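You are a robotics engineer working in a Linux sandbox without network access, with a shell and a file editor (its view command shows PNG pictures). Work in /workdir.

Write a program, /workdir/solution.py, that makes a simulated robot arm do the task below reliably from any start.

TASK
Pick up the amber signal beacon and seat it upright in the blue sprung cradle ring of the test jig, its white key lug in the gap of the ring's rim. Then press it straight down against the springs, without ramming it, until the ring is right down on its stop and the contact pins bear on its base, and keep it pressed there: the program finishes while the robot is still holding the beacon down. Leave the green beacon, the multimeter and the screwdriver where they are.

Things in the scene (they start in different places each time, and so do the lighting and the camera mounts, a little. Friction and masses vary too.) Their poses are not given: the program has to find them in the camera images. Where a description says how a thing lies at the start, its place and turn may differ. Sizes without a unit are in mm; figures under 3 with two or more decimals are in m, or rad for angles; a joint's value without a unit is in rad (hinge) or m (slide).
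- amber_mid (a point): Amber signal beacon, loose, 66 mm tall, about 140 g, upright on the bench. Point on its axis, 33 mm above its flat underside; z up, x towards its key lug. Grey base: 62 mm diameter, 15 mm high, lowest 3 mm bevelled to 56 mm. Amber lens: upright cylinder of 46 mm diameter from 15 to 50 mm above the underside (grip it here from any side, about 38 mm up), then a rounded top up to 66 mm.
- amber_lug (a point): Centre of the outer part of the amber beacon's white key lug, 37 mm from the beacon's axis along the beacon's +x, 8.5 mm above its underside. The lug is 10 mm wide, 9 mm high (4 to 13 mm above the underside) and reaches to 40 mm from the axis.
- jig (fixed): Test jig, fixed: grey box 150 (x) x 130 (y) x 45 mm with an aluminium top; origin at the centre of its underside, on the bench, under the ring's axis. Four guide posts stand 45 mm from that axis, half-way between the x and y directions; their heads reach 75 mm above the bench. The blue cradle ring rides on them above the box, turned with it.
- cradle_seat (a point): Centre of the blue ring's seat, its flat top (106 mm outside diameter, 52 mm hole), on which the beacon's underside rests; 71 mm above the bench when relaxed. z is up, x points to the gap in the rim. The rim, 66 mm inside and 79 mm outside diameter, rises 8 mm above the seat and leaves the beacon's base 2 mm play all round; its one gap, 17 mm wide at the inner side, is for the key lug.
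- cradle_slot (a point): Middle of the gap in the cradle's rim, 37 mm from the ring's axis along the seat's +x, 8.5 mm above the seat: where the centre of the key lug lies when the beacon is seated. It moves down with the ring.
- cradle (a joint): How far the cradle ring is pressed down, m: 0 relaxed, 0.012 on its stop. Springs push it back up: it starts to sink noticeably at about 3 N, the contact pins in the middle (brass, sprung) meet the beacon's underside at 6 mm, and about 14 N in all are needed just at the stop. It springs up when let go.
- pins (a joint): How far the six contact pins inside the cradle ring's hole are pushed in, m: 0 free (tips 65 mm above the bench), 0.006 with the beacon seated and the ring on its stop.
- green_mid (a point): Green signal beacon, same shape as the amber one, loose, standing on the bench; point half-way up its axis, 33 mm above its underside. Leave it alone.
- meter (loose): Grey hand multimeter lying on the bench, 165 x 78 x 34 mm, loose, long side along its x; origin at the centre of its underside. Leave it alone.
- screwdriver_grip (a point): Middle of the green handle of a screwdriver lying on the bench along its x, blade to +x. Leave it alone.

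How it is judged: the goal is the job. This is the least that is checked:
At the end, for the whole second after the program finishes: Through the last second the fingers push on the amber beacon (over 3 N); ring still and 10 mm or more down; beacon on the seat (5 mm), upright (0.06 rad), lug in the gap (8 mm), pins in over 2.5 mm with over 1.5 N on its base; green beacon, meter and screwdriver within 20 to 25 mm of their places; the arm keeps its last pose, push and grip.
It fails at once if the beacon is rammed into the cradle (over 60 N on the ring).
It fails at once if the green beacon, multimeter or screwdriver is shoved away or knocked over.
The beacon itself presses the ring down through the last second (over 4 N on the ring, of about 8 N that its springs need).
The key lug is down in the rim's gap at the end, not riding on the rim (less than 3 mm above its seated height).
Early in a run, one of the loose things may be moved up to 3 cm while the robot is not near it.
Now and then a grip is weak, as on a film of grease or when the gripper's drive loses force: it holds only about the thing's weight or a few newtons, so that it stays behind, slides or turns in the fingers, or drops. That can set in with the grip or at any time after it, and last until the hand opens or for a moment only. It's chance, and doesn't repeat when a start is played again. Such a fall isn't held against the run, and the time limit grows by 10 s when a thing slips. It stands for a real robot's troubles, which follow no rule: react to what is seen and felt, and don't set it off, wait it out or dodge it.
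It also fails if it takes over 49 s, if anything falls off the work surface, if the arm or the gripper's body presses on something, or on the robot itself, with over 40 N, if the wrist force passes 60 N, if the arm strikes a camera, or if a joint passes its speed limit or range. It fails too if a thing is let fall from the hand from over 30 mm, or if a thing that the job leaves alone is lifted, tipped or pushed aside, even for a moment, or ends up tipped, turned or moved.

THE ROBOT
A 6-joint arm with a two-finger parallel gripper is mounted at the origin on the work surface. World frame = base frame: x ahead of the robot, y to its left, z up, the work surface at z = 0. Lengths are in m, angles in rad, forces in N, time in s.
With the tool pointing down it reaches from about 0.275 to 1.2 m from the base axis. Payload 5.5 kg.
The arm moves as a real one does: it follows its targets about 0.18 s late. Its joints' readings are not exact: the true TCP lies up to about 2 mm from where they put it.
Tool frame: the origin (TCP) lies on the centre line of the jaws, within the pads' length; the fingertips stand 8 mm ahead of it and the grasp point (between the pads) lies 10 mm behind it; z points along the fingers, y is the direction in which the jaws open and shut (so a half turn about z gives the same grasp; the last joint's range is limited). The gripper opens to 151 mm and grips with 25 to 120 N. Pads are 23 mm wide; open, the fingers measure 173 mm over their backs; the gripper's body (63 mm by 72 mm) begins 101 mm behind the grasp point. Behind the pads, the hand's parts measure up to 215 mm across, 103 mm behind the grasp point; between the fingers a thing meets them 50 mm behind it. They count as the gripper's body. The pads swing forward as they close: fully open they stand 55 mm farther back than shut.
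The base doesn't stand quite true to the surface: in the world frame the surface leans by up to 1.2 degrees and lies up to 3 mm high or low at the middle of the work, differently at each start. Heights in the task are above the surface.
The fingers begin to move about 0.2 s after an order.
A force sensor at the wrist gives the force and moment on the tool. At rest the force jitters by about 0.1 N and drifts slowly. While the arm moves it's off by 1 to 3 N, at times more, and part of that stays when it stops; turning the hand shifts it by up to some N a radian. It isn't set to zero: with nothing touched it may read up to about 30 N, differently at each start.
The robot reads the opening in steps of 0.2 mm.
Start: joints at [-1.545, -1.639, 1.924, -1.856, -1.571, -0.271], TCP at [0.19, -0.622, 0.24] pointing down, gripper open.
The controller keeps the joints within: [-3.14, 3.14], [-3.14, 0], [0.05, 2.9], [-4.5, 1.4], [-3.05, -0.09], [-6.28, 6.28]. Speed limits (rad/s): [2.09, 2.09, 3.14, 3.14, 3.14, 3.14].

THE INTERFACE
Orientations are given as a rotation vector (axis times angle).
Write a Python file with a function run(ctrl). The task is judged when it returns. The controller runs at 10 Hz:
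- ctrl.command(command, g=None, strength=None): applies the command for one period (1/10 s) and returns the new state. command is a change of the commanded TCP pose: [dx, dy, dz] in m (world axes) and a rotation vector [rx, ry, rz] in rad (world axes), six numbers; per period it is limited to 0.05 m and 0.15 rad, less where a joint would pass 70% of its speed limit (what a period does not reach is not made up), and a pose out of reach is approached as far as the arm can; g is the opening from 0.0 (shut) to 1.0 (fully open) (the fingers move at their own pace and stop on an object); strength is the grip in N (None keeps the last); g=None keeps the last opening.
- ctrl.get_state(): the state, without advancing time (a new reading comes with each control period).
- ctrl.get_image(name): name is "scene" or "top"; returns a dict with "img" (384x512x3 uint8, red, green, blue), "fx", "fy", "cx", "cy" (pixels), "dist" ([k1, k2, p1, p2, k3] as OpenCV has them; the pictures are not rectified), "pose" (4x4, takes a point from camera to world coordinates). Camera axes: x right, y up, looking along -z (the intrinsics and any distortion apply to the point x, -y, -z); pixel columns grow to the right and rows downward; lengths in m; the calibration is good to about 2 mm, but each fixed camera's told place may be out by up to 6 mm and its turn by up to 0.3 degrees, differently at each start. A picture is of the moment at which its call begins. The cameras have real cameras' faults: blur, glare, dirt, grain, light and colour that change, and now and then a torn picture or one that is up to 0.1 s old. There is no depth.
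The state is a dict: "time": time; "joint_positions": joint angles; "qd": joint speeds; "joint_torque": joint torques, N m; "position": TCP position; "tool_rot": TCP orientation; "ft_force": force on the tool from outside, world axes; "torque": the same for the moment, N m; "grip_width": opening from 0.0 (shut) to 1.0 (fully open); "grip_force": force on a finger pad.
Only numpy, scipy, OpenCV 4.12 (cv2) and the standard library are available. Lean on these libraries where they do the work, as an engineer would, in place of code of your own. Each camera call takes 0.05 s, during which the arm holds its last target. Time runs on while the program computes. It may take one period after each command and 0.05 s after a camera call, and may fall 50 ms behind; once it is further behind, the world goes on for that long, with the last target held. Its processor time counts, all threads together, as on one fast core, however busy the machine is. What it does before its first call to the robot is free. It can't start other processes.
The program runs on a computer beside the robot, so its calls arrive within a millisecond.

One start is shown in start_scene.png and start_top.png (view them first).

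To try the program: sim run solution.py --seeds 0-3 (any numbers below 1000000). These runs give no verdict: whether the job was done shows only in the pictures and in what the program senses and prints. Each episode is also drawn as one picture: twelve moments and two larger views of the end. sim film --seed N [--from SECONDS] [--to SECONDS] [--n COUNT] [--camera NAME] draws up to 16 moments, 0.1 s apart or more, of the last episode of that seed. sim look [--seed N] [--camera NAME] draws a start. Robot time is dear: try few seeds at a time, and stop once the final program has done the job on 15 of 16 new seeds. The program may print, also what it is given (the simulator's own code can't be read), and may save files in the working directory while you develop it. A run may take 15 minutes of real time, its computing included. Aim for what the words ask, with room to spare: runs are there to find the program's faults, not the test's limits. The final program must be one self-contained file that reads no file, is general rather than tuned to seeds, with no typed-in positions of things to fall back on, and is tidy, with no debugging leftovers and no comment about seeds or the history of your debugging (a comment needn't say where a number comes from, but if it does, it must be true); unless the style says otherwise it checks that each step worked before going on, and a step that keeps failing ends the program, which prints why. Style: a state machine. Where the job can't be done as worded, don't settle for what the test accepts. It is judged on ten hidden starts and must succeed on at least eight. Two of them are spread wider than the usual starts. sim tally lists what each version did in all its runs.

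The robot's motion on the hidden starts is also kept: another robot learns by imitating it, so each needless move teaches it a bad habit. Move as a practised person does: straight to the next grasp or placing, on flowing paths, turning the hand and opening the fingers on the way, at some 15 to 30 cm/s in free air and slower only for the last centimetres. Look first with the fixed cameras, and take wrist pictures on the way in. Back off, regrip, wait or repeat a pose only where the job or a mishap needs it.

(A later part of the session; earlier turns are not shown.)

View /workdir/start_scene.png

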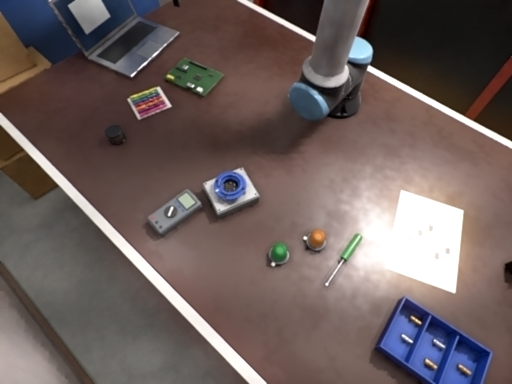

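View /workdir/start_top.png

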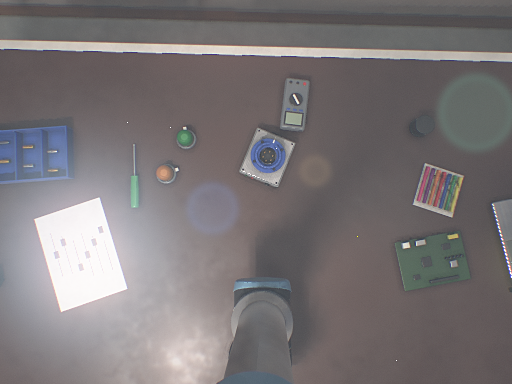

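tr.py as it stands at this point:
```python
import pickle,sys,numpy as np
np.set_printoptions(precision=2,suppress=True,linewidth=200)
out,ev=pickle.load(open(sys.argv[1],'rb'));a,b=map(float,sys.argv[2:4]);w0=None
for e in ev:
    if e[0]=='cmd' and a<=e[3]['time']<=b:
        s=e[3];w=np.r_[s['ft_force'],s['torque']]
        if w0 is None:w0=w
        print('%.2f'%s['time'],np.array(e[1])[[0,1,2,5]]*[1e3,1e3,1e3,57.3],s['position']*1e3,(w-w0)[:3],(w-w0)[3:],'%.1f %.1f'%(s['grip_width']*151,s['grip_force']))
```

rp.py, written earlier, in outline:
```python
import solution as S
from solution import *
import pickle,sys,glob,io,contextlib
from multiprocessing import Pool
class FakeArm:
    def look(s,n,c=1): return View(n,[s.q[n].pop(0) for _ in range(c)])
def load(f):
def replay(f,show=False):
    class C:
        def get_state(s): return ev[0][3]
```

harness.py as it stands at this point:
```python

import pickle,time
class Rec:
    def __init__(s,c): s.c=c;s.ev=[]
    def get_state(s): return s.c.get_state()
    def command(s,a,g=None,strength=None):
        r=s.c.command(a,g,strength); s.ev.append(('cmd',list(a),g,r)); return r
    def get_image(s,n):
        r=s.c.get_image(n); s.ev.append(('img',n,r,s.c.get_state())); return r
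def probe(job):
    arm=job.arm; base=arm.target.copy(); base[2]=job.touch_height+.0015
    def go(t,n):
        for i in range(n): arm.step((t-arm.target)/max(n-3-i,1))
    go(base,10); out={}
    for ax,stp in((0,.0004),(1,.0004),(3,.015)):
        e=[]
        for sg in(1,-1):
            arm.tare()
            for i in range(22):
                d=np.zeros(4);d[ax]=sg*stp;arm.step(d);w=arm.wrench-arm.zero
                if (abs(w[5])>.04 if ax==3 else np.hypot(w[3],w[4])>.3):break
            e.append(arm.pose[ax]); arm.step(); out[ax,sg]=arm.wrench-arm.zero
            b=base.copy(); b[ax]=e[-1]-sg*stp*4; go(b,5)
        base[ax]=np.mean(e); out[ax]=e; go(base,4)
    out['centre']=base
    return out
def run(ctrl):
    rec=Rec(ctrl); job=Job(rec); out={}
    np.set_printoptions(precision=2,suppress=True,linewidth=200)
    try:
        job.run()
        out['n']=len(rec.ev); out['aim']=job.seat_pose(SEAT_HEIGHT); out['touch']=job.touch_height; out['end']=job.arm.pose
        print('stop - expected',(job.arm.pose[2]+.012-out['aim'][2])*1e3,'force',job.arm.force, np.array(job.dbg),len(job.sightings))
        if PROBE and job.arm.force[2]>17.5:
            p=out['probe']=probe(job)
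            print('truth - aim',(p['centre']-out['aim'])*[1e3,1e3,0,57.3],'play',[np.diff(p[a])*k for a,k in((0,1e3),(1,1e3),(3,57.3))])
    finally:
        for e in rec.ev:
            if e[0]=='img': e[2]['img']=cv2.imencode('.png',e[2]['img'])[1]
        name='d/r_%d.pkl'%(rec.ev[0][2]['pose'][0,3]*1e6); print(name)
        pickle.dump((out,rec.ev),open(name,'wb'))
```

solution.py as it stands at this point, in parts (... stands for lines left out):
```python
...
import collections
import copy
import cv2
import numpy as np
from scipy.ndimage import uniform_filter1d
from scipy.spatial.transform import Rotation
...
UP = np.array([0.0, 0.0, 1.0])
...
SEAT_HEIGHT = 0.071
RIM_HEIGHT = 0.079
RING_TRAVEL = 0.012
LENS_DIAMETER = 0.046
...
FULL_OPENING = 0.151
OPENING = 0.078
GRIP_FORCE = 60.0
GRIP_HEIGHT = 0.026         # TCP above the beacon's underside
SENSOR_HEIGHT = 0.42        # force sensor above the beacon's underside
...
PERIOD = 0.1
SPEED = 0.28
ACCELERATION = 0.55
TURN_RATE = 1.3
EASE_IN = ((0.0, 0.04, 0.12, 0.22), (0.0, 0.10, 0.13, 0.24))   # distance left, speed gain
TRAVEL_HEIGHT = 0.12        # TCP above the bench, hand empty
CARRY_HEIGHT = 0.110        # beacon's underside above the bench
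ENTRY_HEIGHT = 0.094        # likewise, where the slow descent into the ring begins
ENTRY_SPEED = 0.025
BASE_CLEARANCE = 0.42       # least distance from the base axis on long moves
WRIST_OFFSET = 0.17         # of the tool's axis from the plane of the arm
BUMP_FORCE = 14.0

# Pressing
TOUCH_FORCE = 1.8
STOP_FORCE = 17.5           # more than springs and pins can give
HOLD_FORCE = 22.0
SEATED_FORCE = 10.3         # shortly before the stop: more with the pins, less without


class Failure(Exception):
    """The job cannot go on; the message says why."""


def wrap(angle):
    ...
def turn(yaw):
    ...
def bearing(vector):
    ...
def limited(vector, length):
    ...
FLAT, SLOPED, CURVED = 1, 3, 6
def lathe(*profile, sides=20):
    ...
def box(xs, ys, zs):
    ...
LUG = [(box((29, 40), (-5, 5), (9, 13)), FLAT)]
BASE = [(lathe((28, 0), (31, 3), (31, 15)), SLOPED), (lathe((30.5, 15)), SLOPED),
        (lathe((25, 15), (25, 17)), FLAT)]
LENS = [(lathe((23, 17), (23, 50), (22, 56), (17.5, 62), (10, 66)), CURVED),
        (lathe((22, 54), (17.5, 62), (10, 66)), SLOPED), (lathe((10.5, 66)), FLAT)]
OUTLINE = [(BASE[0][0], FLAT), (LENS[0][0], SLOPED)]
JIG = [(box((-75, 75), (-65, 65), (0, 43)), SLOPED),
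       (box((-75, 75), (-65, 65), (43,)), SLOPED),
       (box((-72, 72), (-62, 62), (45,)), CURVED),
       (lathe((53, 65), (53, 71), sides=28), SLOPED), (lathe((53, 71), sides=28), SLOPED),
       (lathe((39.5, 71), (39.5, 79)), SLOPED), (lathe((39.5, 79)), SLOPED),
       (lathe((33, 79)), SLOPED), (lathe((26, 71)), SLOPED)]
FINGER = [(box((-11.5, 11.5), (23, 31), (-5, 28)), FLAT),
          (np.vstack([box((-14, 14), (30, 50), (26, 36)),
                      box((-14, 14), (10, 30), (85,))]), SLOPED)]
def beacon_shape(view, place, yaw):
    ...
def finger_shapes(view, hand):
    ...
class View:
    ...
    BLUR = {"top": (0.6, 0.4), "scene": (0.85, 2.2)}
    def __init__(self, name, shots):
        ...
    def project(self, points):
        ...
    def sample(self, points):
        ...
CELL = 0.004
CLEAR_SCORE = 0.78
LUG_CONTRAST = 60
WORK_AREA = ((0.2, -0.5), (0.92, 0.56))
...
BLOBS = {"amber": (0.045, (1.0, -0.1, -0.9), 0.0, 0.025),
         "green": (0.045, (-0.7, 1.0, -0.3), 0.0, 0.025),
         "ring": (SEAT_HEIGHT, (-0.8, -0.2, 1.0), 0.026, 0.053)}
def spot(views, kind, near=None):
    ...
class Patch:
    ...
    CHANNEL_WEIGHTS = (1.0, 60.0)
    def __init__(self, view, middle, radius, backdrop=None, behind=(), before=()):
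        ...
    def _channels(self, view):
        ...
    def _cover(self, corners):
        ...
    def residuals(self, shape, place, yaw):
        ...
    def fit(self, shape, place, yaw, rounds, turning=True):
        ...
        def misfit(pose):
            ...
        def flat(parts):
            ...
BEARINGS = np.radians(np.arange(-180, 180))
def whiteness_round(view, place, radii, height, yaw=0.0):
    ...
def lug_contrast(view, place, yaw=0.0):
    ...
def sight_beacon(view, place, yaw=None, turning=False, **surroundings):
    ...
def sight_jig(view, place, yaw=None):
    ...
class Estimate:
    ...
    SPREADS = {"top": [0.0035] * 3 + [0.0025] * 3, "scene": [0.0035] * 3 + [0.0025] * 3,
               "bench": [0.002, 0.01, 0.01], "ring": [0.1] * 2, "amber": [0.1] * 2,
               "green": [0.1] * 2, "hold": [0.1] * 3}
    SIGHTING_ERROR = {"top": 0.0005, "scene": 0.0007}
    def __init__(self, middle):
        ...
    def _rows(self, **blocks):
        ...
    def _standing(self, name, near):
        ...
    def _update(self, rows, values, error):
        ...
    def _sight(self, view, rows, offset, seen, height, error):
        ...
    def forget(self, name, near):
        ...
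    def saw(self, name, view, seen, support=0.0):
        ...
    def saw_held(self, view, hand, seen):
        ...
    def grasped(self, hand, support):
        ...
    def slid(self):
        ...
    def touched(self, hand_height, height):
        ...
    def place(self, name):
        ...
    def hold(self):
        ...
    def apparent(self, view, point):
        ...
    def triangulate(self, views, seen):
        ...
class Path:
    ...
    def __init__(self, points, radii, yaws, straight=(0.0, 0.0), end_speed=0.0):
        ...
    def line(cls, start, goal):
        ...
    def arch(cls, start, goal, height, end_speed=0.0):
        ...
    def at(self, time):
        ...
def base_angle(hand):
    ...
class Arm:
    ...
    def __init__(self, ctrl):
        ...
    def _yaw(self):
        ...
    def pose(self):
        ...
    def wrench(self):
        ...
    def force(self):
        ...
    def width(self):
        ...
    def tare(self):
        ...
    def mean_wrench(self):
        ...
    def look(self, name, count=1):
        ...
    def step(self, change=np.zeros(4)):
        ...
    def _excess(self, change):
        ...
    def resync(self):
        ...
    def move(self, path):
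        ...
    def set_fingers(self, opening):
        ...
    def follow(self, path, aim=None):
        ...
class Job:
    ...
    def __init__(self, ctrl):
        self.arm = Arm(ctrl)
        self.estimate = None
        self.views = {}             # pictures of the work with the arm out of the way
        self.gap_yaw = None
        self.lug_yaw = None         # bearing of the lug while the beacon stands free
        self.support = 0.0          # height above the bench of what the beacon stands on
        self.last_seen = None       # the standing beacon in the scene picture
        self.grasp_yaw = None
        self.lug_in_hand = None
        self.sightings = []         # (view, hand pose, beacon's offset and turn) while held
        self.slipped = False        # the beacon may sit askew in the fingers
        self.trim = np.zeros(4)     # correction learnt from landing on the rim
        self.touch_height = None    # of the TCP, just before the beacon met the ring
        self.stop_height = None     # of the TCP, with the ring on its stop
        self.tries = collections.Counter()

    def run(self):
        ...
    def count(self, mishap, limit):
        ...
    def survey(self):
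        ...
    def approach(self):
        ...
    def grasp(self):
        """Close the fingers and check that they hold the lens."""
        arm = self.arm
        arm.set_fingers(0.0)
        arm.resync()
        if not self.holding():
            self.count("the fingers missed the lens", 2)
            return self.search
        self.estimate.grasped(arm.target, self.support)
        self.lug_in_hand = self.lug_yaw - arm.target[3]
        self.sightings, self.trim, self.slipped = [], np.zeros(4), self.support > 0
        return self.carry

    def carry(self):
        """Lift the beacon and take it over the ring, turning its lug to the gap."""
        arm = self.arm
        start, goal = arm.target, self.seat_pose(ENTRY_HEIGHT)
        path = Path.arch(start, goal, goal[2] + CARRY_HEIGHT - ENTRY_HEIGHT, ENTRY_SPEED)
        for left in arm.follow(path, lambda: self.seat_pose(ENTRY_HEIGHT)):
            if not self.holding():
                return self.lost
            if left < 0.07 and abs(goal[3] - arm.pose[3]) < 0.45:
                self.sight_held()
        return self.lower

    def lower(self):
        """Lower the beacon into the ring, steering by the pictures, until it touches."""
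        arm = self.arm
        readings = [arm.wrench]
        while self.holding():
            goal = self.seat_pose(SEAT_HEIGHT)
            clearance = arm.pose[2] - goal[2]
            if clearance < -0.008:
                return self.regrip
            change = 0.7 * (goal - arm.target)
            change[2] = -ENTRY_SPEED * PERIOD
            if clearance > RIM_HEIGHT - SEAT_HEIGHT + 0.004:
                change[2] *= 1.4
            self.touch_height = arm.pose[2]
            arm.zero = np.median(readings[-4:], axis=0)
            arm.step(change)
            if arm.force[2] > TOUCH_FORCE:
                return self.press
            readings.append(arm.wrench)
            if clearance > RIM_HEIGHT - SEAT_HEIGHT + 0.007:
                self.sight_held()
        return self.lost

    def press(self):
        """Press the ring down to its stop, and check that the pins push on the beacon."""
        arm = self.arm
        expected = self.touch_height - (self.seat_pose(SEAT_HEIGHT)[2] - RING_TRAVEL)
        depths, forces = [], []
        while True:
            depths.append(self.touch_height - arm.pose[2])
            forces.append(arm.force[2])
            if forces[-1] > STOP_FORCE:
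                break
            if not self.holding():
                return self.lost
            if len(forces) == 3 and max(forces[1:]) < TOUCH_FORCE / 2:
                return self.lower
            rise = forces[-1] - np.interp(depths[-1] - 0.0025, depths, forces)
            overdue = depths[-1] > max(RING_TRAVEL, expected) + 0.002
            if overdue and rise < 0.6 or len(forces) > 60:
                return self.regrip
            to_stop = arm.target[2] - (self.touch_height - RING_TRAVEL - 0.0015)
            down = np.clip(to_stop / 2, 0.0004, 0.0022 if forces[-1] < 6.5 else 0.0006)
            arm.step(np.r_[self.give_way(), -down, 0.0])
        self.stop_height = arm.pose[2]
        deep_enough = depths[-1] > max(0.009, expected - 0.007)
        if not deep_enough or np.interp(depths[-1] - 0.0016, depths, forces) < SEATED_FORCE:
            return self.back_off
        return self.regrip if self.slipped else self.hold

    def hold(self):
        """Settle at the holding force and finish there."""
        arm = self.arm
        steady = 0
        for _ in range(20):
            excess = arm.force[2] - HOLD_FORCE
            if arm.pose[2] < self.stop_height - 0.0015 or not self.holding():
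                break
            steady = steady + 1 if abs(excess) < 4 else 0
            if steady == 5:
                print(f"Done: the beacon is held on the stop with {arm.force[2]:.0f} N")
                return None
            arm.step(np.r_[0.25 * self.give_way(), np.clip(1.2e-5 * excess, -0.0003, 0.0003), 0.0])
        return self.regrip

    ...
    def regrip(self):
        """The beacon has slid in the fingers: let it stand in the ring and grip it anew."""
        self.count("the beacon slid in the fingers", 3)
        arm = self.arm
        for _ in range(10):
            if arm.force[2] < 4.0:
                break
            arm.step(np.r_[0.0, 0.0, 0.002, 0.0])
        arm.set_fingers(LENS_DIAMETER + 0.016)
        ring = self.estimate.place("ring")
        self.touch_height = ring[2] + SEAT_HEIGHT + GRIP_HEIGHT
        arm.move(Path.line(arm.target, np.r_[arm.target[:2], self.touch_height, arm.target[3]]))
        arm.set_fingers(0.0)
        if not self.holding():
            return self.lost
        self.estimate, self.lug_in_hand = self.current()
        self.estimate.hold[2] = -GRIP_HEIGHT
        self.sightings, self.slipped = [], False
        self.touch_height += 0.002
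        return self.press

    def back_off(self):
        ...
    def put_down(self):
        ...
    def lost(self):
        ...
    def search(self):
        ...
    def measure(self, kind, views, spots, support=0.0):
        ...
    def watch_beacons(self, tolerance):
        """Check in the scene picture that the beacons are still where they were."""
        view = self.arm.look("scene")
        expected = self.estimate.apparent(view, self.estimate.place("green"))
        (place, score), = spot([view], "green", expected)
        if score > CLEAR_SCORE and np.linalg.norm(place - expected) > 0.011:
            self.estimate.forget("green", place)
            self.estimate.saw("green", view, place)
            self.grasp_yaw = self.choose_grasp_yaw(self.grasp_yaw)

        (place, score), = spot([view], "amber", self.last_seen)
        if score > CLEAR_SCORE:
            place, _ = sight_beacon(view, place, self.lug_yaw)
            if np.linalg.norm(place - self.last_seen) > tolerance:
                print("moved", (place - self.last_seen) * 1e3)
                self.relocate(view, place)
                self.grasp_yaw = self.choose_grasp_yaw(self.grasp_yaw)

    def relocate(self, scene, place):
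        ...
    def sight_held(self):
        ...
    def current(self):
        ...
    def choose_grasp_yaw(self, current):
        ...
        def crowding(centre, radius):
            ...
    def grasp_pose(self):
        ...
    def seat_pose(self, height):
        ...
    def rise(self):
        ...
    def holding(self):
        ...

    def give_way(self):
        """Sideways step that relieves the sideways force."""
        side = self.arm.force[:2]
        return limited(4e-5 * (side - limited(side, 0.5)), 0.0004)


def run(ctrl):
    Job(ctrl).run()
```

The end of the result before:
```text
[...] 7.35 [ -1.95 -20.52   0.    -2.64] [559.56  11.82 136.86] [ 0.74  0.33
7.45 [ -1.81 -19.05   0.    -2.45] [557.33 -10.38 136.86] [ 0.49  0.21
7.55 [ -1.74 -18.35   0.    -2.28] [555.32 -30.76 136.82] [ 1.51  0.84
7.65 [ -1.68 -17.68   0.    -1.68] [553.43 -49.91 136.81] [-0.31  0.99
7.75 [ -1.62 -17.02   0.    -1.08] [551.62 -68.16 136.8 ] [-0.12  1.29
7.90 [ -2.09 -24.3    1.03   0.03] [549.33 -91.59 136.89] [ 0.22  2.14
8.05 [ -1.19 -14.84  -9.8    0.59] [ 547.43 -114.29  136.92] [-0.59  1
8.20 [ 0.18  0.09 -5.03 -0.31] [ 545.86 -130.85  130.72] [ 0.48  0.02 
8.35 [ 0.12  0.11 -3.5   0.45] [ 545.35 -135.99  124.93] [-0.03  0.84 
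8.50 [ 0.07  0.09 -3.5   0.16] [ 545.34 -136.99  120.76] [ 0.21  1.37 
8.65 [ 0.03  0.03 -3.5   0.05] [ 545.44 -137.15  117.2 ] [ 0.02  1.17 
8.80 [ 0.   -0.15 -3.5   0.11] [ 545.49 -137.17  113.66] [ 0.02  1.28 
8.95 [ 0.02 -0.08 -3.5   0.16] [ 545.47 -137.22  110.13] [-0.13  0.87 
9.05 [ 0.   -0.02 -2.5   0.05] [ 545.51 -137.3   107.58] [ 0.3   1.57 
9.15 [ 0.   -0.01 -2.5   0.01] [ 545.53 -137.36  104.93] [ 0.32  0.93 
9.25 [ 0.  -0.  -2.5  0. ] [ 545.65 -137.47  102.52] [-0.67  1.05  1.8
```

```bash
cd /workdir; python3 - <<'E'
s=open('solution.py').read()
def rep(a,b):
    global s
    assert s.count(a)==1,(s.count(a),a)
    s=s.replace(a,b)
rep("SEATED_FORCE = 10.3         # shortly before the stop: more with the pins, less without","SEATED_FORCE = 9.0          # over the last mm before the stop: 10 with the pins, 8 without")
rep('''        deep_enough = depths[-1] > max(0.009, expected - 0.007)
        if not deep_enough or np.interp(depths[-1] - 0.0016, depths, forces) < SEATED_FORCE:''','''        before_stop = np.interp(depths[-1] - np.linspace(0.0015, 0.005, 8), depths, forces).mean()
        print("before", before_stop, depths[-1], expected)
        if depths[-1] < max(0.009, expected - 0.008) or before_stop < SEATED_FORCE:''')
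rep('''        depths, forces = [], []
''','''        depths, forces = self.depths, self.forces
''')
rep('''            if arm.force[2] > TOUCH_FORCE:
                return self.press
''','''            if arm.force[2] > TOUCH_FORCE:
                self.depths, self.forces = [], []
                return self.press
''')
rep('''        self.touch_height += 0.002
''','''        self.touch_height += 0.002
        self.depths, self.forces = [], []
''')
rep("        self.tries =","        self.depths, self.forces = [], []   # of the press, counted from touch_height\n        self.tries =")
rep('''            if arm.pose[2] < self.stop_height - 0.0015 or not self.holding():
                break
''','''            if arm.force[2] < STOP_FORCE - 2 or not self.holding():
                return self.press
''')
rep('''            if forces[-1] > STOP_FORCE:
                break
            if not self.holding():
                return self.lost
''','''            if not self.holding():
                return self.lost
            if forces[-1] > STOP_FORCE:
                break
''')
open('solution.py','w').write(s)
h=open('harness.py').read()
h=h.replace("    rec=Rec(ctrl); job=Job(rec); out={}","    rec=Rec(ctrl); job=Job(rec); out={}; inject(job,rec)")
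h=h.replace("def run(ctrl)",'''def inject(job,rec):
    cmd=rec.command; st=dict(on=0,done=0,n=0)
    def command(a,g=None,strength=None):
        s=rec.c.get_state(); z=s['position'][2]; held=s['grip_force']>20
        if INJ in('stay','drop','dropjig','dropring') and not st['done']:
            d=np.linalg.norm((job.estimate.place('ring')-s['position'])[:2])
            if held and {'stay':job.lug_in_hand is not None,'drop':z>.125,'dropjig':d<.05,'dropring':d<.01 and z<.116}[INJ]: st['on']=1
            if st['on']:
                st['n']+=1; g=.33
                if st['n']>(5 if INJ=='stay' else 3): st['done']=1
        return cmd(a,g,strength)
    rec.command=command
    carry=job.carry; gp=job.grasp_pose; gr=job.estimate
    def carry2():
        if not st['done']:
            if INJ=='off': job.trim[:2]=(-.005,.005)
            if INJ=='far': job.trim[:2]=(-.012,.008)
            if INJ=='yaw': job.trim[3]=.22
            if INJ=='turned': job.lug_in_hand+=.4
            if INJ.startswith('slid'): job.estimate.hold[2]+=int(INJ[4:])/1e3
            if INJ in('off','far','yaw','turned') or INJ.startswith('slid'): st['done']=1
        return carry()
    carry2.__name__='carry'; job.carry=carry2
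    if INJ.startswith('slid'): job.grasp_pose=lambda:gp()+[0,0,(not st['done'])*int(INJ[4:])/1e3,0]
def run(ctrl)''')
open('harness.py','w').write(h)
E
cat > dev.sh <<'E'
f=dev_${3:-x}.py; (cat solution.py; echo "PROBE=$2;INJ='$3'"; cat harness.py) > $f; sim run $f --seeds $1 | grep -v -e '^  printed' -e ' run$'; rm $f
E
bash dev.sh 13 0 stay; bash dev.sh 14 0 drop;  bash dev.sh 15 0 off; bash dev.sh 16 0 yaw; bash dev.sh 17 0 slid12; bash dev.sh 18 0 dropring
```

```text
seed 13: ran (19.31 s, 0.26 s of it while the program computed)
  peaks (forces smoothed over 0.04 s; joint_speed as a share of its limit): {'wrist_N': 29.13, 'joint_speed': 0.42}
      0.0 s  survey
      0.0 s  approach
    moved [ -6.45 -27.02   0.  ]
      4.7 s  grasp
      5.3 s  carry
      6.2 s  lost
             the beacon slipped out
      6.6 s  approach
      8.0 s  grasp
      8.6 s  carry
      9.2 s  lost
             the beacon slipped out
      9.9 s  approach
     11.2 s  grasp
     11.8 s  carry
     14.9 s  lower
     15.9 s  press
    before 10.137504437246324 0.01408408745806132 0.01662078156829286
     17.0 s  hold
    Done: the beacon is held on the stop with 21 N
    stop - expected 2.5626784631029578 force [-1.88  1.74 20.9 ] [0.85 3.76 4.47 3.99 3.84 1.82] 8
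    d/r_471292.pkl
seed 13 drawn, picture: /workdir/pics/film_33_13.png
seed 14: ran (19.96 s, 0.41 s of it while the program computed)
  peaks (forces smoothed over 0.04 s; joint_speed as a share of its limit): {'wrist_N': 29.85, 'joint_speed': 0.45}
      0.0 s  survey
      0.0 s  approach
    moved [14.2  -5.29  0.  ]
    moved [ 6.34 -0.24  0.  ]
      4.9 s  grasp
      5.5 s  carry
      7.1 s  lost
             the beacon slipped out
      7.5 s  search
    found [ 0.58  0.17 -0.01] -0.005685654964818927 [(array([0.58, 0.17, 0.  ]), 0.9216008186340332), (array([0.58, 0.17, 0.  ]), 0.937753438949585)]
      8.9 s  approach
     11.4 s  grasp
     12.0 s  carry
     14.6 s  lower
     15.6 s  press
    before 9.85464569537112 0.0130660597422496 0.016472693507731534
     16.5 s  hold
     16.7 s  press
    before 12.64755043376464 0.01644637259950514 0.016472693507731534
     17.6 s  hold
    Done: the beacon is held on the stop with 20 N
    stop - expected -0.04522725010104589 force [-1.52  1.47 20.27] [ 2.48 -4.07 -0.93 -0.42 -2.61 -4.59] 8
    d/r_442461.pkl
seed 14 drawn, picture: /workdir/pics/film_34_14.png
seed 15: ran (15.61 s, 0.16 s of it while the program computed)
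  peaks (forces smoothed over 0.04 s; joint_speed as a share of its limit): {'wrist_N': 27.63, 'joint_speed': 0.42}
      0.0 s  survey
      0.0 s  approach
      4.3 s  grasp
      4.9 s  carry
      6.9 s  lower
      7.7 s  press
    before 7.002820658565722 0.014070912198057492 0.021906624075442388
      8.7 s  back_off
             the beacon landed on the rim
    contact [-13.27  22.32]
     10.2 s  lower
     10.6 s  press
    before 10.08050427590906 0.021052441325109472 0.021010466950231205
     13.4 s  hold
    Done: the beacon is held on the stop with 20 N
    stop - expected -0.1054980064428418 force [-1.98  1.15 20.42] [ 1.58 -0.63 -2.46 -0.72 -1.6  -2.45] 8
    d/r_425632.pkl
seed 15 drawn, picture: /workdir/pics/film_35_15.png
seed 16: ran (13.95 s, 0.2 s of it while the program computed)
  peaks (forces smoothed over 0.04 s; joint_speed as a share of its limit): {'wrist_N': 26.67, 'joint_speed': 0.43}
      0.0 s  survey
      0.0 s  approach
    moved [ -7.59 -16.73   0.  ]
      4.8 s  grasp
      5.5 s  carry
      8.1 s  lower
      9.1 s  press
    before 10.661074126973986 0.0205659022922223 0.017966353471135912
     11.8 s  hold
    Done: the beacon is held on the stop with 22 N
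    stop - expected -2.7637931607608217 force [-3.27  0.44 21.67] [2.25 0.   0.   0.   0.   0.  ] 8
    d/r_437311.pkl
seed 16 drawn, picture: /workdir/pics/film_36_16.png
seed 17: ran (15.34 s, 0.24 s of it while the program computed)
  peaks (forces smoothed over 0.04 s; joint_speed as a share of its limit): {'wrist_N': 26.81, 'joint_speed': 0.57}
      0.0 s  survey
      0.0 s  approach
      4.2 s  grasp
      4.8 s  carry
             the beacon has shifted in the fingers 5.138501488787305
      7.6 s  lower
      8.7 s  press
    before 10.643902534198979 0.013761731188131121 0.0135108207852042
      9.8 s  regrip
             the beacon slid in the fingers
     12.0 s  press
    before 10.54452914278906 0.013339954995752482 0.01421989746348569
     13.2 s  hold
    Done: the beacon is held on the stop with 21 N
    stop - expected 0.8506324751207522 force [-2.29  1.35 21.29] [ 1.41  0.61  1.18  1.56 -0.32 -2.37] 0
    d/r_455235.pkl
seed 17 drawn, picture: /workdir/pics/film_37_17.png
seed 18: ran (11.71 s, 0.46 s of it while the program computed)
  peaks (forces smoothed over 0.04 s; joint_speed as a share of its limit): {'wrist_N': 27.01, 'joint_speed': 0.5}
      0.0 s  survey
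      0.0 s  approach
    moved [-0.1 24.4  0. ]
    moved [1.24 4.73 0.  ]
      4.6 s  grasp
      5.2 s  carry
      7.5 s  lower
      8.8 s  press
    before 9.163714148609174 0.012450432985276025 0.011836658303473344
      9.5 s  hold
    Done: the beacon is held on the stop with 21 N
    stop - expected -0.7966938633810206 force [-2.42  2.54 20.52] [ 1.59  0.    0.   -2.2   0.    0.  ] 8
    d/r_422773.pkl
seed 18 drawn, picture: /workdir/pics/film_38_18.png
```

```bash
cd /workdir; python3 tr.py d/r_442461.pkl 15.3 18.2| cut -c1-130; echo; python3 tr.py d/r_437311.pkl 8.8 12.3| cut -c1-130; echo; python3 tr.py d/r_422773.pkl 7.6 10| cut -c1-130
cat > t15.py <<'E'
from rp import *
rows=[]
for f in sys.argv[1:]:
    out,ev=load(f'd/r_{f}.pkl');r=[];last=None
    p0=spot([View('scene',[e[2] for e in ev[3:6]])],'amber')[0][0]
    y=sight_beacon(View('top',[e[2] for e in ev[:3]]),spot([View('top',[ev[0][2]])],'amber')[0][0])[1]
    for e in ev[6:]:
        if e[0]=='cmd':
            last=e[3]
            if last['grip_force']>20:break
        elif e[1]=='scene':
            v=View('scene',[e[2]]);(p,sc),=spot([v],'amber',p0);q,_=sight_beacon(v,p,y);print(f,'%.2f %.2f'%(last['time'],sc),(q-p0)[:2]*1e3,(last['position']-q)*1e3)
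            c=v.project(p0+[0,0,.03]);r.append(cv2.resize(cv2.getRectSubPix(e[2]['img'],(64,64),tuple(map(float,c))),(200,200),interpolation=cv2.INTER_CUBIC))
    rows.append(np.hstack(r[-8:]))
cv2.imwrite('f.png',np.vstack(rows)[...,::-1])
E
python3 t15.py 442461 422773 476313
```

View /workdir/f.png

```text
15.31 [ 0.06 -0.21 -3.5   0.13] [ 643.32 -196.93  106.9 ] [0. 0. 0.] [0. 0. 0.] 43.5 61.7
15.41 [ 0.02 -0.06 -2.5   0.04] [ 643.4  -197.13  104.38] [-0.37 -0.52  0.49] [-0.01 -0.01 -0.01] 43.5 61.7
15.51 [ 0.01 -0.02 -2.5   0.01] [ 643.42 -197.21  101.66] [-0.15 -0.38  0.49] [-0.01 -0.   -0.02] 43.5 61.7
15.61 [ 0.   -0.01 -2.5   0.  ] [ 643.57 -197.39   99.31] [-1.31  0.46  4.04] [ 0.15  0.25 -0.  ] 43.5 62.0
15.71 [-0.03  0.02 -2.2   0.  ] [ 643.65 -197.45   96.93] [-1.72  0.29  4.78] [0.21 0.34 0.  ] 43.5 62.2
15.81 [-0.04  0.02 -2.2   0.  ] [ 643.7  -197.51   94.67] [-2.31  1.07  6.78] [0.26 0.51 0.  ] 43.5 62.4
15.91 [-0.07  0.05 -1.21  0.  ] [ 643.82 -197.57   92.65] [-2.69  0.81  9.17] [ 0.35  0.66 -0.  ] 43.5 62.6
16.01 [-0.08  0.04 -0.6   0.  ] [ 643.83 -197.61   91.09] [-3.28  1.42 11.28] [ 0.44  0.92 -0.01] 43.5 62.8
16.11 [-0.1   0.06 -0.4   0.  ] [ 643.86 -197.61   90.17] [-3.2   1.32 12.87] [ 0.47  0.99 -0.01] 43.5 63.0
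16.21 [-0.1   0.06 -0.4   0.  ] [ 643.81 -197.6    89.52] [-3.16  1.19 13.33] [0.46 1.   0.  ] 43.5 63.1
16.31 [-0.1   0.06 -0.4   0.  ] [ 643.84 -197.61   89.13] [-3.19  0.69 13.97] [ 0.43  0.91 -0.01] 43.5 63.1
16.41 [-0.1   0.04 -0.4   0.  ] [ 643.81 -197.59   88.8 ] [-2.94  0.61 14.64] [ 0.37  0.81 -0.02] 43.5 63.2
16.51 [-0.09  0.03 -0.4   0.  ] [ 643.84 -197.61   88.6 ] [-4.87  1.58 20.52] [ 0.77  1.5  -0.02] 43.5 63.8
16.61 [-0.04  0.02 -0.02  0.  ] [ 643.91 -197.65   88.48] [-6.3   2.64 24.29] [ 1.07  2.01 -0.01] 43.5 64.2
16.71 [-0.06  0.03  0.02  0.  ] [ 643.98 -197.74   88.47] [-1.15 -0.88 11.76] [-0.23  0.1  -0.02] 43.5 63.4
16.81 [-0.02 -0.01 -0.4   0.  ] [ 644.   -197.62   87.98] [ 2.09 -1.17 11.29] [-0.37 -1.27 -0.01] 43.5 69.1
16.91 [ 0.07 -0.02 -0.4   0.  ] [ 643.96 -197.66   87.73] [ 2.22 -1.27 11.66] [-0.33 -1.26 -0.01] 43.5 69.1
17.01 [ 0.08 -0.03 -0.4   0.  ] [ 643.97 -197.67   87.39] [ 1.95 -0.72 11.96] [-0.27 -1.09 -0.01] 43.5 69.2
17.11 [ 0.07 -0.01 -0.4   0.  ] [ 644.03 -197.63   87.02] [ 1.32 -0.5  12.51] [-0.18 -0.87 -0.  ] 43.5 69.2
17.21 [ 0.04 -0.   -0.4   0.  ] [ 644.03 -197.68   86.61] [ 0.73 -0.26 12.93] [-0.06 -0.64 -0.01] 43.5 69.3
17.31 [ 0.02  0.   -0.4   0.  ] [ 644.09 -197.69   86.28] [ 0.33  0.15 13.62] [ 0.01 -0.45 -0.02] 43.5 69.4
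17.41 [ 0.01  0.01 -0.4   0.  ] [ 644.09 -197.68   85.83] [-0.07  0.49 14.31] [ 0.1  -0.3  -0.01] 43.5 69.4
17.51 [ 0.    0.02 -0.4   0.  ] [ 644.09 -197.6    85.42] [-0.32  0.62 15.07] [ 0.16 -0.17 -0.02] 43.5 69.5
17.61 [-0.    0.02 -0.4   0.  ] [ 644.15 -197.64   85.22] [-4.56  2.56 23.08] [ 0.99  1.39 -0.05] 43.5 70.4
17.71 [-0.04  0.03  0.01  0.  ] [ 644.21 -197.67   85.13] [-7.59  4.52 29.15] [ 1.57  2.61 -0.08] 43.5 71.1
17.81 [-0.07  0.05  0.08  0.  ] [ 644.23 -197.69   85.12] [-8.66  4.85 30.68] [ 1.71  2.96 -0.09] 43.5 71.3
17.91 [-0.08  0.05  0.1   0.  ] [ 644.19 -197.67   85.12] [-7.97  4.18 29.71] [ 1.52  2.68 -0.09] 43.5 71.3
18.01 [-0.07  0.04  0.09  0.  ] [ 644.14 -197.63   85.09] [-6.4   3.3  27.51] [ 1.21  2.11 -0.07] 43.5 71.3
18.11 [-0.06  0.03  0.06  0.  ] [ 644.1  -197.61   85.15] [-4.76  2.54 25.22] [ 0.9   1.51 -0.06] 43.5 71.0

8.85 [ 0.07 -0.14 -3.5   0.  ] [ 555.73 -131.76  107.89] [0. 0. 0.] [0. 0. 0.] 44.9 21.5
8.95 [ 0.02 -0.04 -2.5   0.  ] [ 555.84 -131.95  105.35] [-0.   -0.08 -0.08] [ 0.   -0.01  0.01] 44.9 21.5
9.05 [ 0.01 -0.01 -2.5   0.  ] [ 555.91 -132.13  102.75] [-0.32 -0.39  2.03] [-0.18  0.06 -0.01] 44.9 21.0
9.15 [ 0.   0.  -2.2  0. ] [ 556.05 -132.27  100.33] [-0.78 -0.8   3.13] [-0.29  0.12 -0.  ] 44.9 21.4
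9.25 [-0.01 -0.01 -2.14  0.  ] [ 556.12 -132.31   98.04] [-0.66 -0.55  3.27] [-0.07  0.03 -0.  ] 44.9 21.8
9.35 [-0.   -0.   -1.07  0.  ] [ 556.16 -132.28   95.87] [-0.46 -0.06  3.89] [ 0.01 -0.04  0.  ] 44.9 21.6
9.45 [ 0.    0.   -0.54  0.  ] [ 556.15 -132.3    94.3 ] [-0.48  0.05  4.46] [ 0.02  0.04 -0.01] 44.9 21.5
9.55 [ 0.   0.  -0.4  0. ] [ 556.2  -132.34   93.36] [-0.76  0.03  4.75] [0.07 0.14 0.  ] 44.9 21.5
9.65 [-0.   0.  -0.4  0. ] [ 556.2  -132.33   92.72] [-1.12  0.18  4.92] [0.1  0.19 0.01] 44.9 21.5
9.75 [-0.02  0.   -0.4   0.  ] [ 556.16 -132.34   92.18] [-1.16  0.21  5.11] [0.11 0.23 0.01] 44.9 21.5
9.85 [-0.02  0.01 -0.4   0.  ] [ 556.21 -132.35   91.82] [-1.24  0.09  6.13] [ 0.19  0.27 -0.  ] 44.9 21.7
9.95 [-0.02  0.   -0.4   0.  ] [ 556.22 -132.32   91.43] [-1.25  0.6   6.83] [ 0.23  0.35 -0.01] 44.9 21.6
10.05 [-0.03  0.02 -0.4   0.  ] [ 556.22 -132.33   91.06] [-1.48  0.44  6.94] [0.29 0.4  0.  ] 44.9 21.5
10.15 [-0.03  0.01 -0.4   0.  ] [ 556.19 -132.33   90.67] [-1.56  0.74  7.38] [ 0.33  0.43 -0.  ] 44.9 21.6
10.25 [-0.04  0.02 -0.4   0.  ] [ 556.2  -132.33   90.33] [-1.73  0.71  7.57] [ 0.33  0.45 -0.01] 44.9 21.6
10.35 [-0.04  0.02 -0.4   0.  ] [ 556.2  -132.33   89.95] [-1.73  0.93  8.22] [ 0.36  0.46 -0.01] 44.9 21.6
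10.45 [-0.04  0.03 -0.4   0.  ] [ 556.18 -132.32   89.57] [-1.78  1.02  8.71] [ 0.38  0.46 -0.01] 44.9 21.6
10.55 [-0.05  0.03 -0.4   0.  ] [ 556.18 -132.33   89.23] [-1.72  1.05  9.08] [ 0.38  0.46 -0.01] 44.9 21.6
10.65 [-0.04  0.03 -0.4   0.  ] [ 556.13 -132.3    88.84] [-1.47  0.87  9.75] [ 0.39  0.47 -0.02] 44.9 21.6
10.75 [-0.03  0.03 -0.4   0.  ] [ 556.19 -132.32   88.54] [-1.69  0.98  9.98] [ 0.39  0.46 -0.  ] 45.2 21.6
10.85 [-0.04  0.03 -0.4   0.  ] [ 556.15 -132.27   88.11] [-1.86  1.13 10.66] [ 0.41  0.47 -0.01] 45.2 21.6
10.95 [-0.05  0.04 -0.4   0.  ] [ 556.19 -132.28   87.79] [-2.03  1.27 11.21] [ 0.4   0.47 -0.01] 45.2 21.6
11.05 [-0.06  0.04 -0.4   0.  ] [ 556.16 -132.25   87.43] [-1.94  1.   11.35] [ 0.39  0.46 -0.01] 45.2 21.6
11.15 [-0.05  0.03 -0.4   0.  ] [ 556.15 -132.26   87.04] [-1.82  0.96 11.95] [ 0.37  0.42 -0.01] 45.2 21.6
11.25 [-0.05  0.03 -0.4   0.  ] [ 556.15 -132.29   86.74] [-1.74  0.65 12.29] [0.22 0.36 0.02] 45.2 21.6
11.35 [-0.04  0.02 -0.4   0.  ] [ 556.12 -132.29   86.33] [-1.65  0.74 12.48] [0.22 0.35 0.02] 45.2 21.5
11.45 [-0.04  0.02 -0.4   0.  ] [ 556.12 -132.29   86.  ] [-1.45  0.62 12.61] [0.21 0.35 0.02] 45.2 21.5
11.55 [-0.03  0.02 -0.4   0.  ] [ 556.13 -132.29   85.64] [-1.5   0.62 13.54] [0.2  0.34 0.02] 45.2 21.7
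11.65 [-0.03  0.02 -0.4   0.  ] [ 556.15 -132.3    85.31] [-1.77  0.52 13.61] [0.19 0.35 0.02] 45.2 21.6
11.75 [-0.04  0.02 -0.4   0.  ] [ 556.15 -132.37   84.98] [-3.41  0.66 17.47] [0.3  0.95 0.03] 45.2 22.0
11.85 [-0.11  0.02 -0.4   0.  ] [ 556.18 -132.43   84.79] [-5.51  0.97 21.78] [0.42 1.7  0.04] 45.2 22.1
11.95 [-0.05  0.01 -0.    0.  ] [ 556.17 -132.48   84.56] [-7.09  1.41 25.51] [0.58 2.27 0.04] 45.4 22.0
12.05 [-0.06  0.01  0.04  0.  ] [ 556.21 -132.52   84.49] [-7.84  1.66 27.01] [0.7  2.45 0.04] 45.4 21.7
12.15 [-0.07  0.02  0.06  0.  ] [ 556.18 -132.53   84.5 ] [-7.23  1.56 26.44] [0.67 2.28 0.03] 45.4 21.5
12.25 [-0.07  0.02  0.05  0.  ] [ 556.16 -132.5    84.52] [-6.21  1.39 25.56] [0.55 1.9  0.02] 45.4 21.2

7.67 [-0.01 -0.12 -3.5   0.  ] [521.36 -89.05 121.19] [0. 0. 0.] [0. 0. 0.] 43.5 61.7
7.83 [ 0.06  0.03 -3.5   0.  ] [521.6  -90.16 117.39] [ 0.04  0.04 -0.34] [0.03 0.02 0.  ] 43.5 61.7
7.97 [-0.09  0.16 -3.5   0.  ] [521.7  -90.35 113.85] [ 0.    0.04 -0.35] [ 0.04  0.02 -0.  ] 43.5 61.7
8.12 [-0.02  0.05 -3.5   0.  ] [521.67 -90.28 110.31] [ 0.06  0.16 -0.06] [0.06 0.01 0.01] 43.5 61.7
8.28 [-0.01  0.02 -3.5   0.  ] [521.65 -90.24 106.83] [-0.17  0.5   1.5 ] [0.05 0.02 0.01] 49.2 0.0
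8.38 [-0.    0.01 -2.5   0.  ] [521.76 -90.3  104.41] [0.02 0.38 0.83] [0.05 0.03 0.01] 49.9 0.0
8.47 [-0.   0.  -2.5  0. ] [521.77 -90.27 101.77] [0.31 0.23 0.65] [ 0.05  0.03 -0.  ] 49.9 0.0
8.57 [-0.   0.  -2.5  0. ] [521.77 -90.25  99.18] [0.02 0.2  1.14] [ 0.05  0.03 -0.  ] 49.9 0.0
8.68 [-0.   0.  -2.5  0. ] [521.74 -90.25  96.64] [0.07 0.43 1.25] [ 0.05  0.03 -0.01] 49.9 0.0
8.78 [-0.   0.  -2.5  0. ] [521.95 -90.44  94.35] [ 0.38 -0.26  3.14] [-0.22 -0.06  0.  ] 43.7 63.0
8.88 [ 0.   -0.01 -2.2   0.  ] [522.02 -90.46  91.93] [ 0.36 -0.35  4.28] [-0.09  0.02  0.  ] 43.7 63.1
8.97 [ 0.   -0.01 -2.2   0.  ] [522.09 -90.46  89.66] [-0.02  0.4   7.44] [ 0.16  0.3  -0.02] 43.7 63.5
9.07 [ 0.    0.   -1.15  0.  ] [522.2  -90.51  87.63] [-0.43  1.35  9.87] [ 0.36  0.34 -0.04] 43.7 63.8
9.18 [-0.01  0.02 -0.58  0.  ] [522.28 -90.56  86.09] [-1.57  1.52 11.74] [ 0.53  0.79 -0.04] 43.7 63.9
9.28 [-0.05  0.04 -0.4   0.  ] [522.36 -90.57  85.14] [-1.76  2.25 13.62] [ 0.67  1.   -0.05] 43.7 64.0
9.38 [-0.06  0.06 -0.4   0.  ] [522.34 -90.54  84.48] [-2.32  2.11 14.39] [ 0.7   1.11 -0.06] 43.7 64.1
9.47 [-0.08  0.06 -0.4   0.  ] [522.46 -90.6   84.19] [-3.62  3.56 20.  ] [ 1.15  1.73 -0.11] 43.7 64.8
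9.57 [-0.03  0.03 -0.04  0.  ] [522.52 -90.55  84.  ] [-5.35  4.79 25.16] [ 1.59  2.53 -0.15] 43.7 65.4
9.68 [-0.05  0.04  0.03  0.  ] [522.59 -90.58  83.94] [-6.01  5.01 27.06] [ 1.72  2.85 -0.16] 43.7 65.6
9.78 [-0.06  0.04  0.05  0.  ] [522.56 -90.56  83.92] [-5.97  4.73 27.13] [ 1.65  2.81 -0.15] 43.7 65.7
9.88 [-0.06  0.04  0.05  0.  ] [522.54 -90.52  83.91] [-5.34  4.44 26.16] [ 1.46  2.51 -0.14] 43.7 65.7
9.97 [-0.05  0.04  0.04  0.  ] [522.51 -90.51  83.95] [-4.4   4.13 24.76] [ 1.23  2.11 -0.14] 43.7 65.7
442461 2.59 0.89 [15.4 -2.7] [-185.  -480.9  181.2]
442461 2.89 0.94 [22.  -2.8] [-162.  -416.9  172.9]
442461 3.19 0.93 [22.6 -2.6] [-122.7 -336.9  162.4]
442461 3.44 0.95 [22.2 -2.2] [ -89.5 -257.8  152.5]
442461 3.69 0.93 [22.3 -2.5] [ -61.6 -178.3  142.5]
442461 3.84 0.94 [22.  -2.6] [ -45.5 -131.5  136.7]
442461 3.99 0.94 [22.3 -2.8] [-33.4 -93.5 131.8]
442461 4.14 0.94 [22.3 -3. ] [-21.1 -57.3 126.8]
442461 4.29 0.93 [22.6 -3.4] [-11.1 -26.3 116.2]
422773 2.12 0.88 [ 7.1 26.4] [-126.3 -517.1  192. ]
422773 2.42 0.91 [ 8.4 31.2] [-106.4 -454.3  182.7]
422773 2.73 0.91 [ 8.5 31.4] [ -84.  -367.3  172.6]
422773 2.98 0.91 [ 9.1 31.3] [ -63.3 -283.   161.1]
422773 3.23 0.91 [ 9.1 31.3] [ -44.5 -200.5  149.4]
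422773 3.38 0.91 [ 9.  31.3] [ -34.1 -151.8  142.4]
422773 3.52 0.91 [ 8.9 31.2] [ -25.4 -111.2  136.7]
422773 3.67 0.91 [ 8.8 31.2] [-16.7 -71.8 130.8]
422773 3.83 0.91 [ 8.5 31.3] [ -8.9 -37.9 122.3]
476313 2.12 0.93 [2.4 1.8] [-236.7 -461.   189.1]
476313 2.38 0.93 [2.4 1.8] [-205.8 -401.9  180.1]
476313 2.62 0.94 [2.5 1.7] [-168.4 -329.9  169.3]
476313 2.88 0.93 [2.4 1.7] [-130.3 -256.2  158.3]
476313 3.12 0.94 [2.5 1.6] [ -92.4 -182.3  147.3]
476313 3.27 0.93 [2.5 1.7] [ -69.9 -138.1  140.7]
476313 3.42 0.93 [2.3 1.6] [ -51.1 -101.1  135.1]
476313 3.58 0.93 [  8.8 -18.4] [-39.  -45.1 129.5]
476313 3.73 0.94 [  9.4 -17.6] [-24.3 -16.4 122.3]
476313 3.88 0.88 [ 12.2 -16.2] [-19.1 -11.5 117.9]
```

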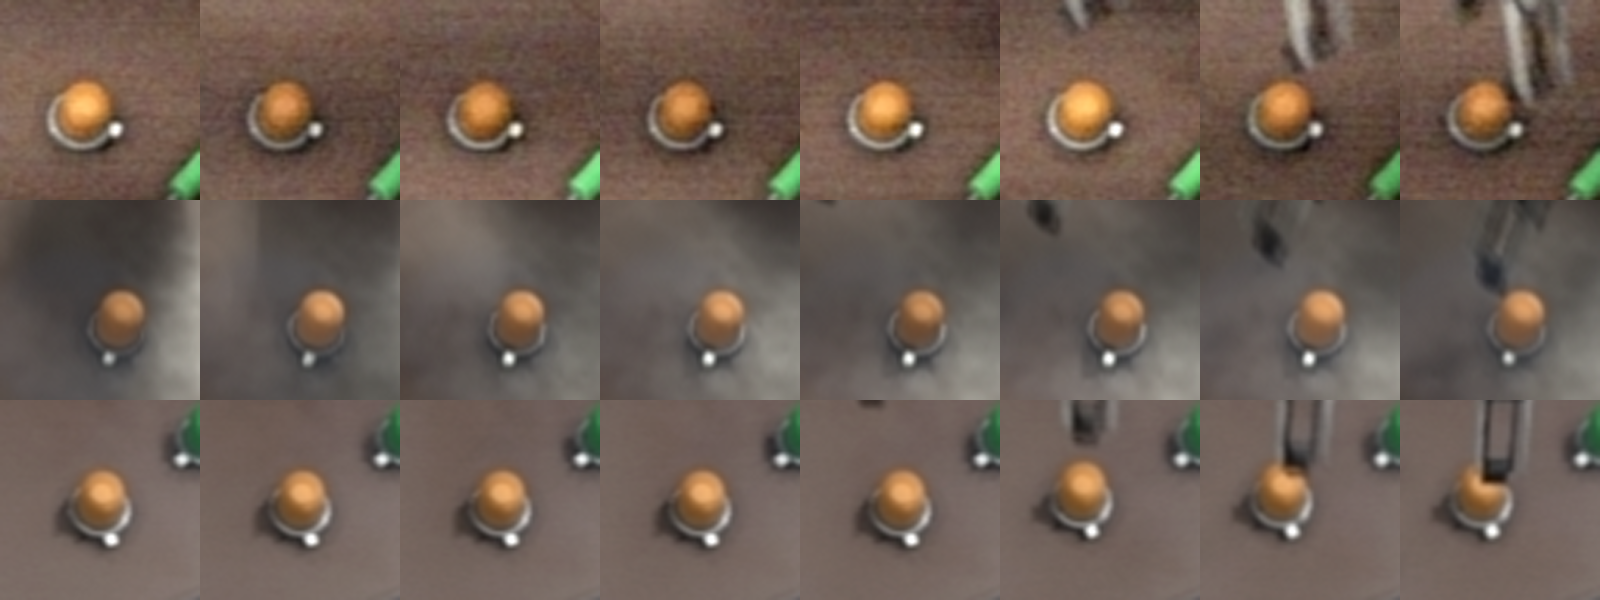

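```bash
cd /workdir; python3 - <<'E'
s=open('solution.py').read()
def rep(a,b):
    global s
    assert s.count(a)==1,(s.count(a),a)
    s=s.replace(a,b)
rep('''            if np.linalg.norm(place - self.last_seen) > tolerance:
''','''            # The first picture after a move may be smeared, so the next is taken more strictly.
            self.just_moved = (np.linalg.norm(place - self.last_seen)
                               > (0.0015 if self.just_moved else tolerance))
            if self.just_moved:
''')
rep("        self.grasp_yaw = None\n","        self.just_moved = False\n        self.grasp_yaw = None\n")
open('solution.py','w').write(s)
E
bash dev.sh 19-20 0 dropjig; bash dev.sh 21 0 far;  bash dev.sh 22 0 turned; bash dev.sh 23 0 slid7; bash dev.sh 24 0 yaw
```

```text
seed 19: ran (14.68 s, 0.18 s of it while the program computed)
  peaks (forces smoothed over 0.04 s; joint_speed as a share of its limit): {'wrist_N': 24.97, 'joint_speed': 0.48}
      0.0 s  survey
      0.0 s  approach
    moved [18.64 12.13  0.  ]
      5.0 s  grasp
      5.6 s  carry
      8.3 s  lower
             the beacon has shifted in the fingers 5.1340938555683335
      8.9 s  press
    before 9.447619616255377 0.013922016810860305 0.0165309254275859
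     10.1 s  regrip
             the beacon slid in the fingers
     12.1 s  press
    before 9.176884306803649 0.009600507026709296 0.014162114604679199
     12.9 s  hold
    Done: the beacon is held on the stop with 24 N
    stop - expected 4.004178130200292 force [-4.94  3.   23.62] [ 1.66  2.02 -2.8   0.   12.38 13.02] 0
    d/r_442261.pkl
seed 20: ran (28.74 s, 0.44 s of it while the program computed)
  peaks (forces smoothed over 0.04 s; joint_speed as a share of its limit): {'wrist_N': 49.33, 'joint_speed': 0.63}
      0.0 s  survey
      0.0 s  approach
    moved [ -0.65 -22.75   0.  ]
      4.7 s  grasp
      5.2 s  carry
      8.0 s  lower
      8.7 s  press
    before 10.548873257391358 0.009609157139926244 0.02305781526801305
      9.1 s  back_off
             the beacon landed on the rim
    contact [-6.41 -8.06]
     10.5 s  lower
     10.8 s  press
    before 8.373829943471051 0.010945330045569412 0.020093286143865782
     11.4 s  back_off
             the beacon landed on the rim
    contact [ -7.78 -17.89]
     12.5 s  put_down
     16.3 s  search
    found [ 0.43  0.24 -0.01] -0.003087704994254947 [(array([0.42, 0.23, 0.  ]), 0.9304223656654358), (array([0.42, 0.24, 0.  ]), 0.9029234647750854)]
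     18.8 s  approach
     20.9 s  grasp
     21.4 s  carry
     24.2 s  lower
     25.2 s  press
    before 9.80133082349057 0.01444958656689456 0.016053274682175447
     26.4 s  hold
    Done: the beacon is held on the stop with 20 N
    stop - expected 1.532400400629255 force [-1.06  1.71 19.69] [0.82 0.   0.   0.   0.   0.  ] 8
    d/r_440320.pkl
seed 19 drawn, picture: /workdir/pics/film_40_19.png
seed 20 drawn, picture: /workdir/pics/film_40_20.png
seed 21: ran (35.28 s, 0.38 s of it while the program computed)
  peaks (forces smoothed over 0.04 s; joint_speed as a share of its limit): {'wrist_N': 29.8, 'joint_speed': 0.46}
      0.0 s  survey
      0.0 s  approach
    moved [ 15.24 -23.11   0.  ]
      4.7 s  grasp
      5.3 s  carry
      8.2 s  lower
      8.9 s  press
    before 7.969216583534195 0.01488776812403833 0.024091861687465507
     10.2 s  back_off
             the beacon landed on the rim
    contact [-17.21  -1.42]
     11.7 s  lower
     12.2 s  press
    before 7.531065963035242 0.012909475368637208 0.022164506943069165
     13.0 s  back_off
             the beacon landed on the rim
    contact [-11.09   0.13]
     14.5 s  lower
     14.8 s  press
    before 7.0287588437449795 0.014935027882643892 0.02408765984762891
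     16.0 s  back_off
             the beacon landed on the rim
    contact [-25.43  12.38]
     17.2 s  put_down
     22.6 s  search
    found [ 0.51  0.27 -0.  ] -0.0015865994977690041 [(array([0.51, 0.27, 0.  ]), 0.9207297563552856), (array([0.5 , 0.27, 0.  ]), 0.757247805595398)]
     25.2 s  approach
     27.4 s  grasp
     28.0 s  carry
     30.8 s  lower
     31.9 s  press
    before 10.376076142034947 0.0143268838444357 0.016221301945743893
     33.1 s  hold
    Done: the beacon is held on the stop with 21 N
    stop - expected 1.9007060967433516 force [-0.86  1.32 20.53] [0.75 0.   0.   0.   0.   0.  ] 8
    d/r_476212.pkl
seed 21 drawn, picture: /workdir/pics/film_41_21.png
seed 22: ran (12.32 s, 0.28 s of it while the program computed)
  peaks (forces smoothed over 0.04 s; joint_speed as a share of its limit): {'wrist_N': 25.49, 'joint_speed': 0.47}
      0.0 s  survey
      0.0 s  approach
      5.0 s  grasp
      5.6 s  carry
      8.5 s  lower
      9.5 s  press
    before 9.994403956919243 0.013880987985503607 0.015544637782433895
     10.6 s  hold
    Done: the beacon is held on the stop with 25 N
    stop - expected 1.5282959201072948 force [-4.12  2.71 24.85] [  2.3  -19.88 -21.63 -21.8  -22.48 -21.99] 7
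    d/r_436908.pkl
seed 22 drawn, picture: /workdir/pics/film_42_22.png
seed 23: ran (11.17 s, 0.23 s of it while the program computed)
  peaks (forces smoothed over 0.04 s; joint_speed as a share of its limit): {'wrist_N': 27.38, 'joint_speed': 0.42}
      0.0 s  survey
      0.0 s  approach
    moved [ 10.76 -21.44   0.  ]
      4.3 s  grasp
      4.9 s  carry
      7.0 s  lower
      7.8 s  press
    before 10.116849117754146 0.014492571284994829 0.0217961564433492
      9.0 s  hold
    Done: the beacon is held on the stop with 21 N
    stop - expected 7.252840971352703 force [-2.43  1.1  20.6 ] [ 3.91 -3.84 -3.96 -3.44 -4.38 -3.68] 8
    d/r_436651.pkl
seed 23 drawn, picture: /workdir/pics/film_43_23.png
seed 24: ran (14.02 s, 0.17 s of it while the program computed)
  peaks (forces smoothed over 0.04 s; joint_speed as a share of its limit): {'wrist_N': 26.22, 'joint_speed': 0.4}
      0.0 s  survey
      0.0 s  approach
    moved [ -9.7  -27.86   0.  ]
      4.6 s  grasp
      5.2 s  carry
      7.9 s  lower
      8.8 s  press
    before 10.498551009986738 0.023554393996194217 0.019466190276114972
     12.3 s  hold
    Done: the beacon is held on the stop with 23 N
    stop - expected -4.435178881669 force [-3.94  1.25 23.01] [ 1.71 -4.63 -4.25 -3.66 -2.62 -3.52] 8
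    d/r_429368.pkl
seed 24 drawn, picture: /workdir/pics/film_44_24.png
```

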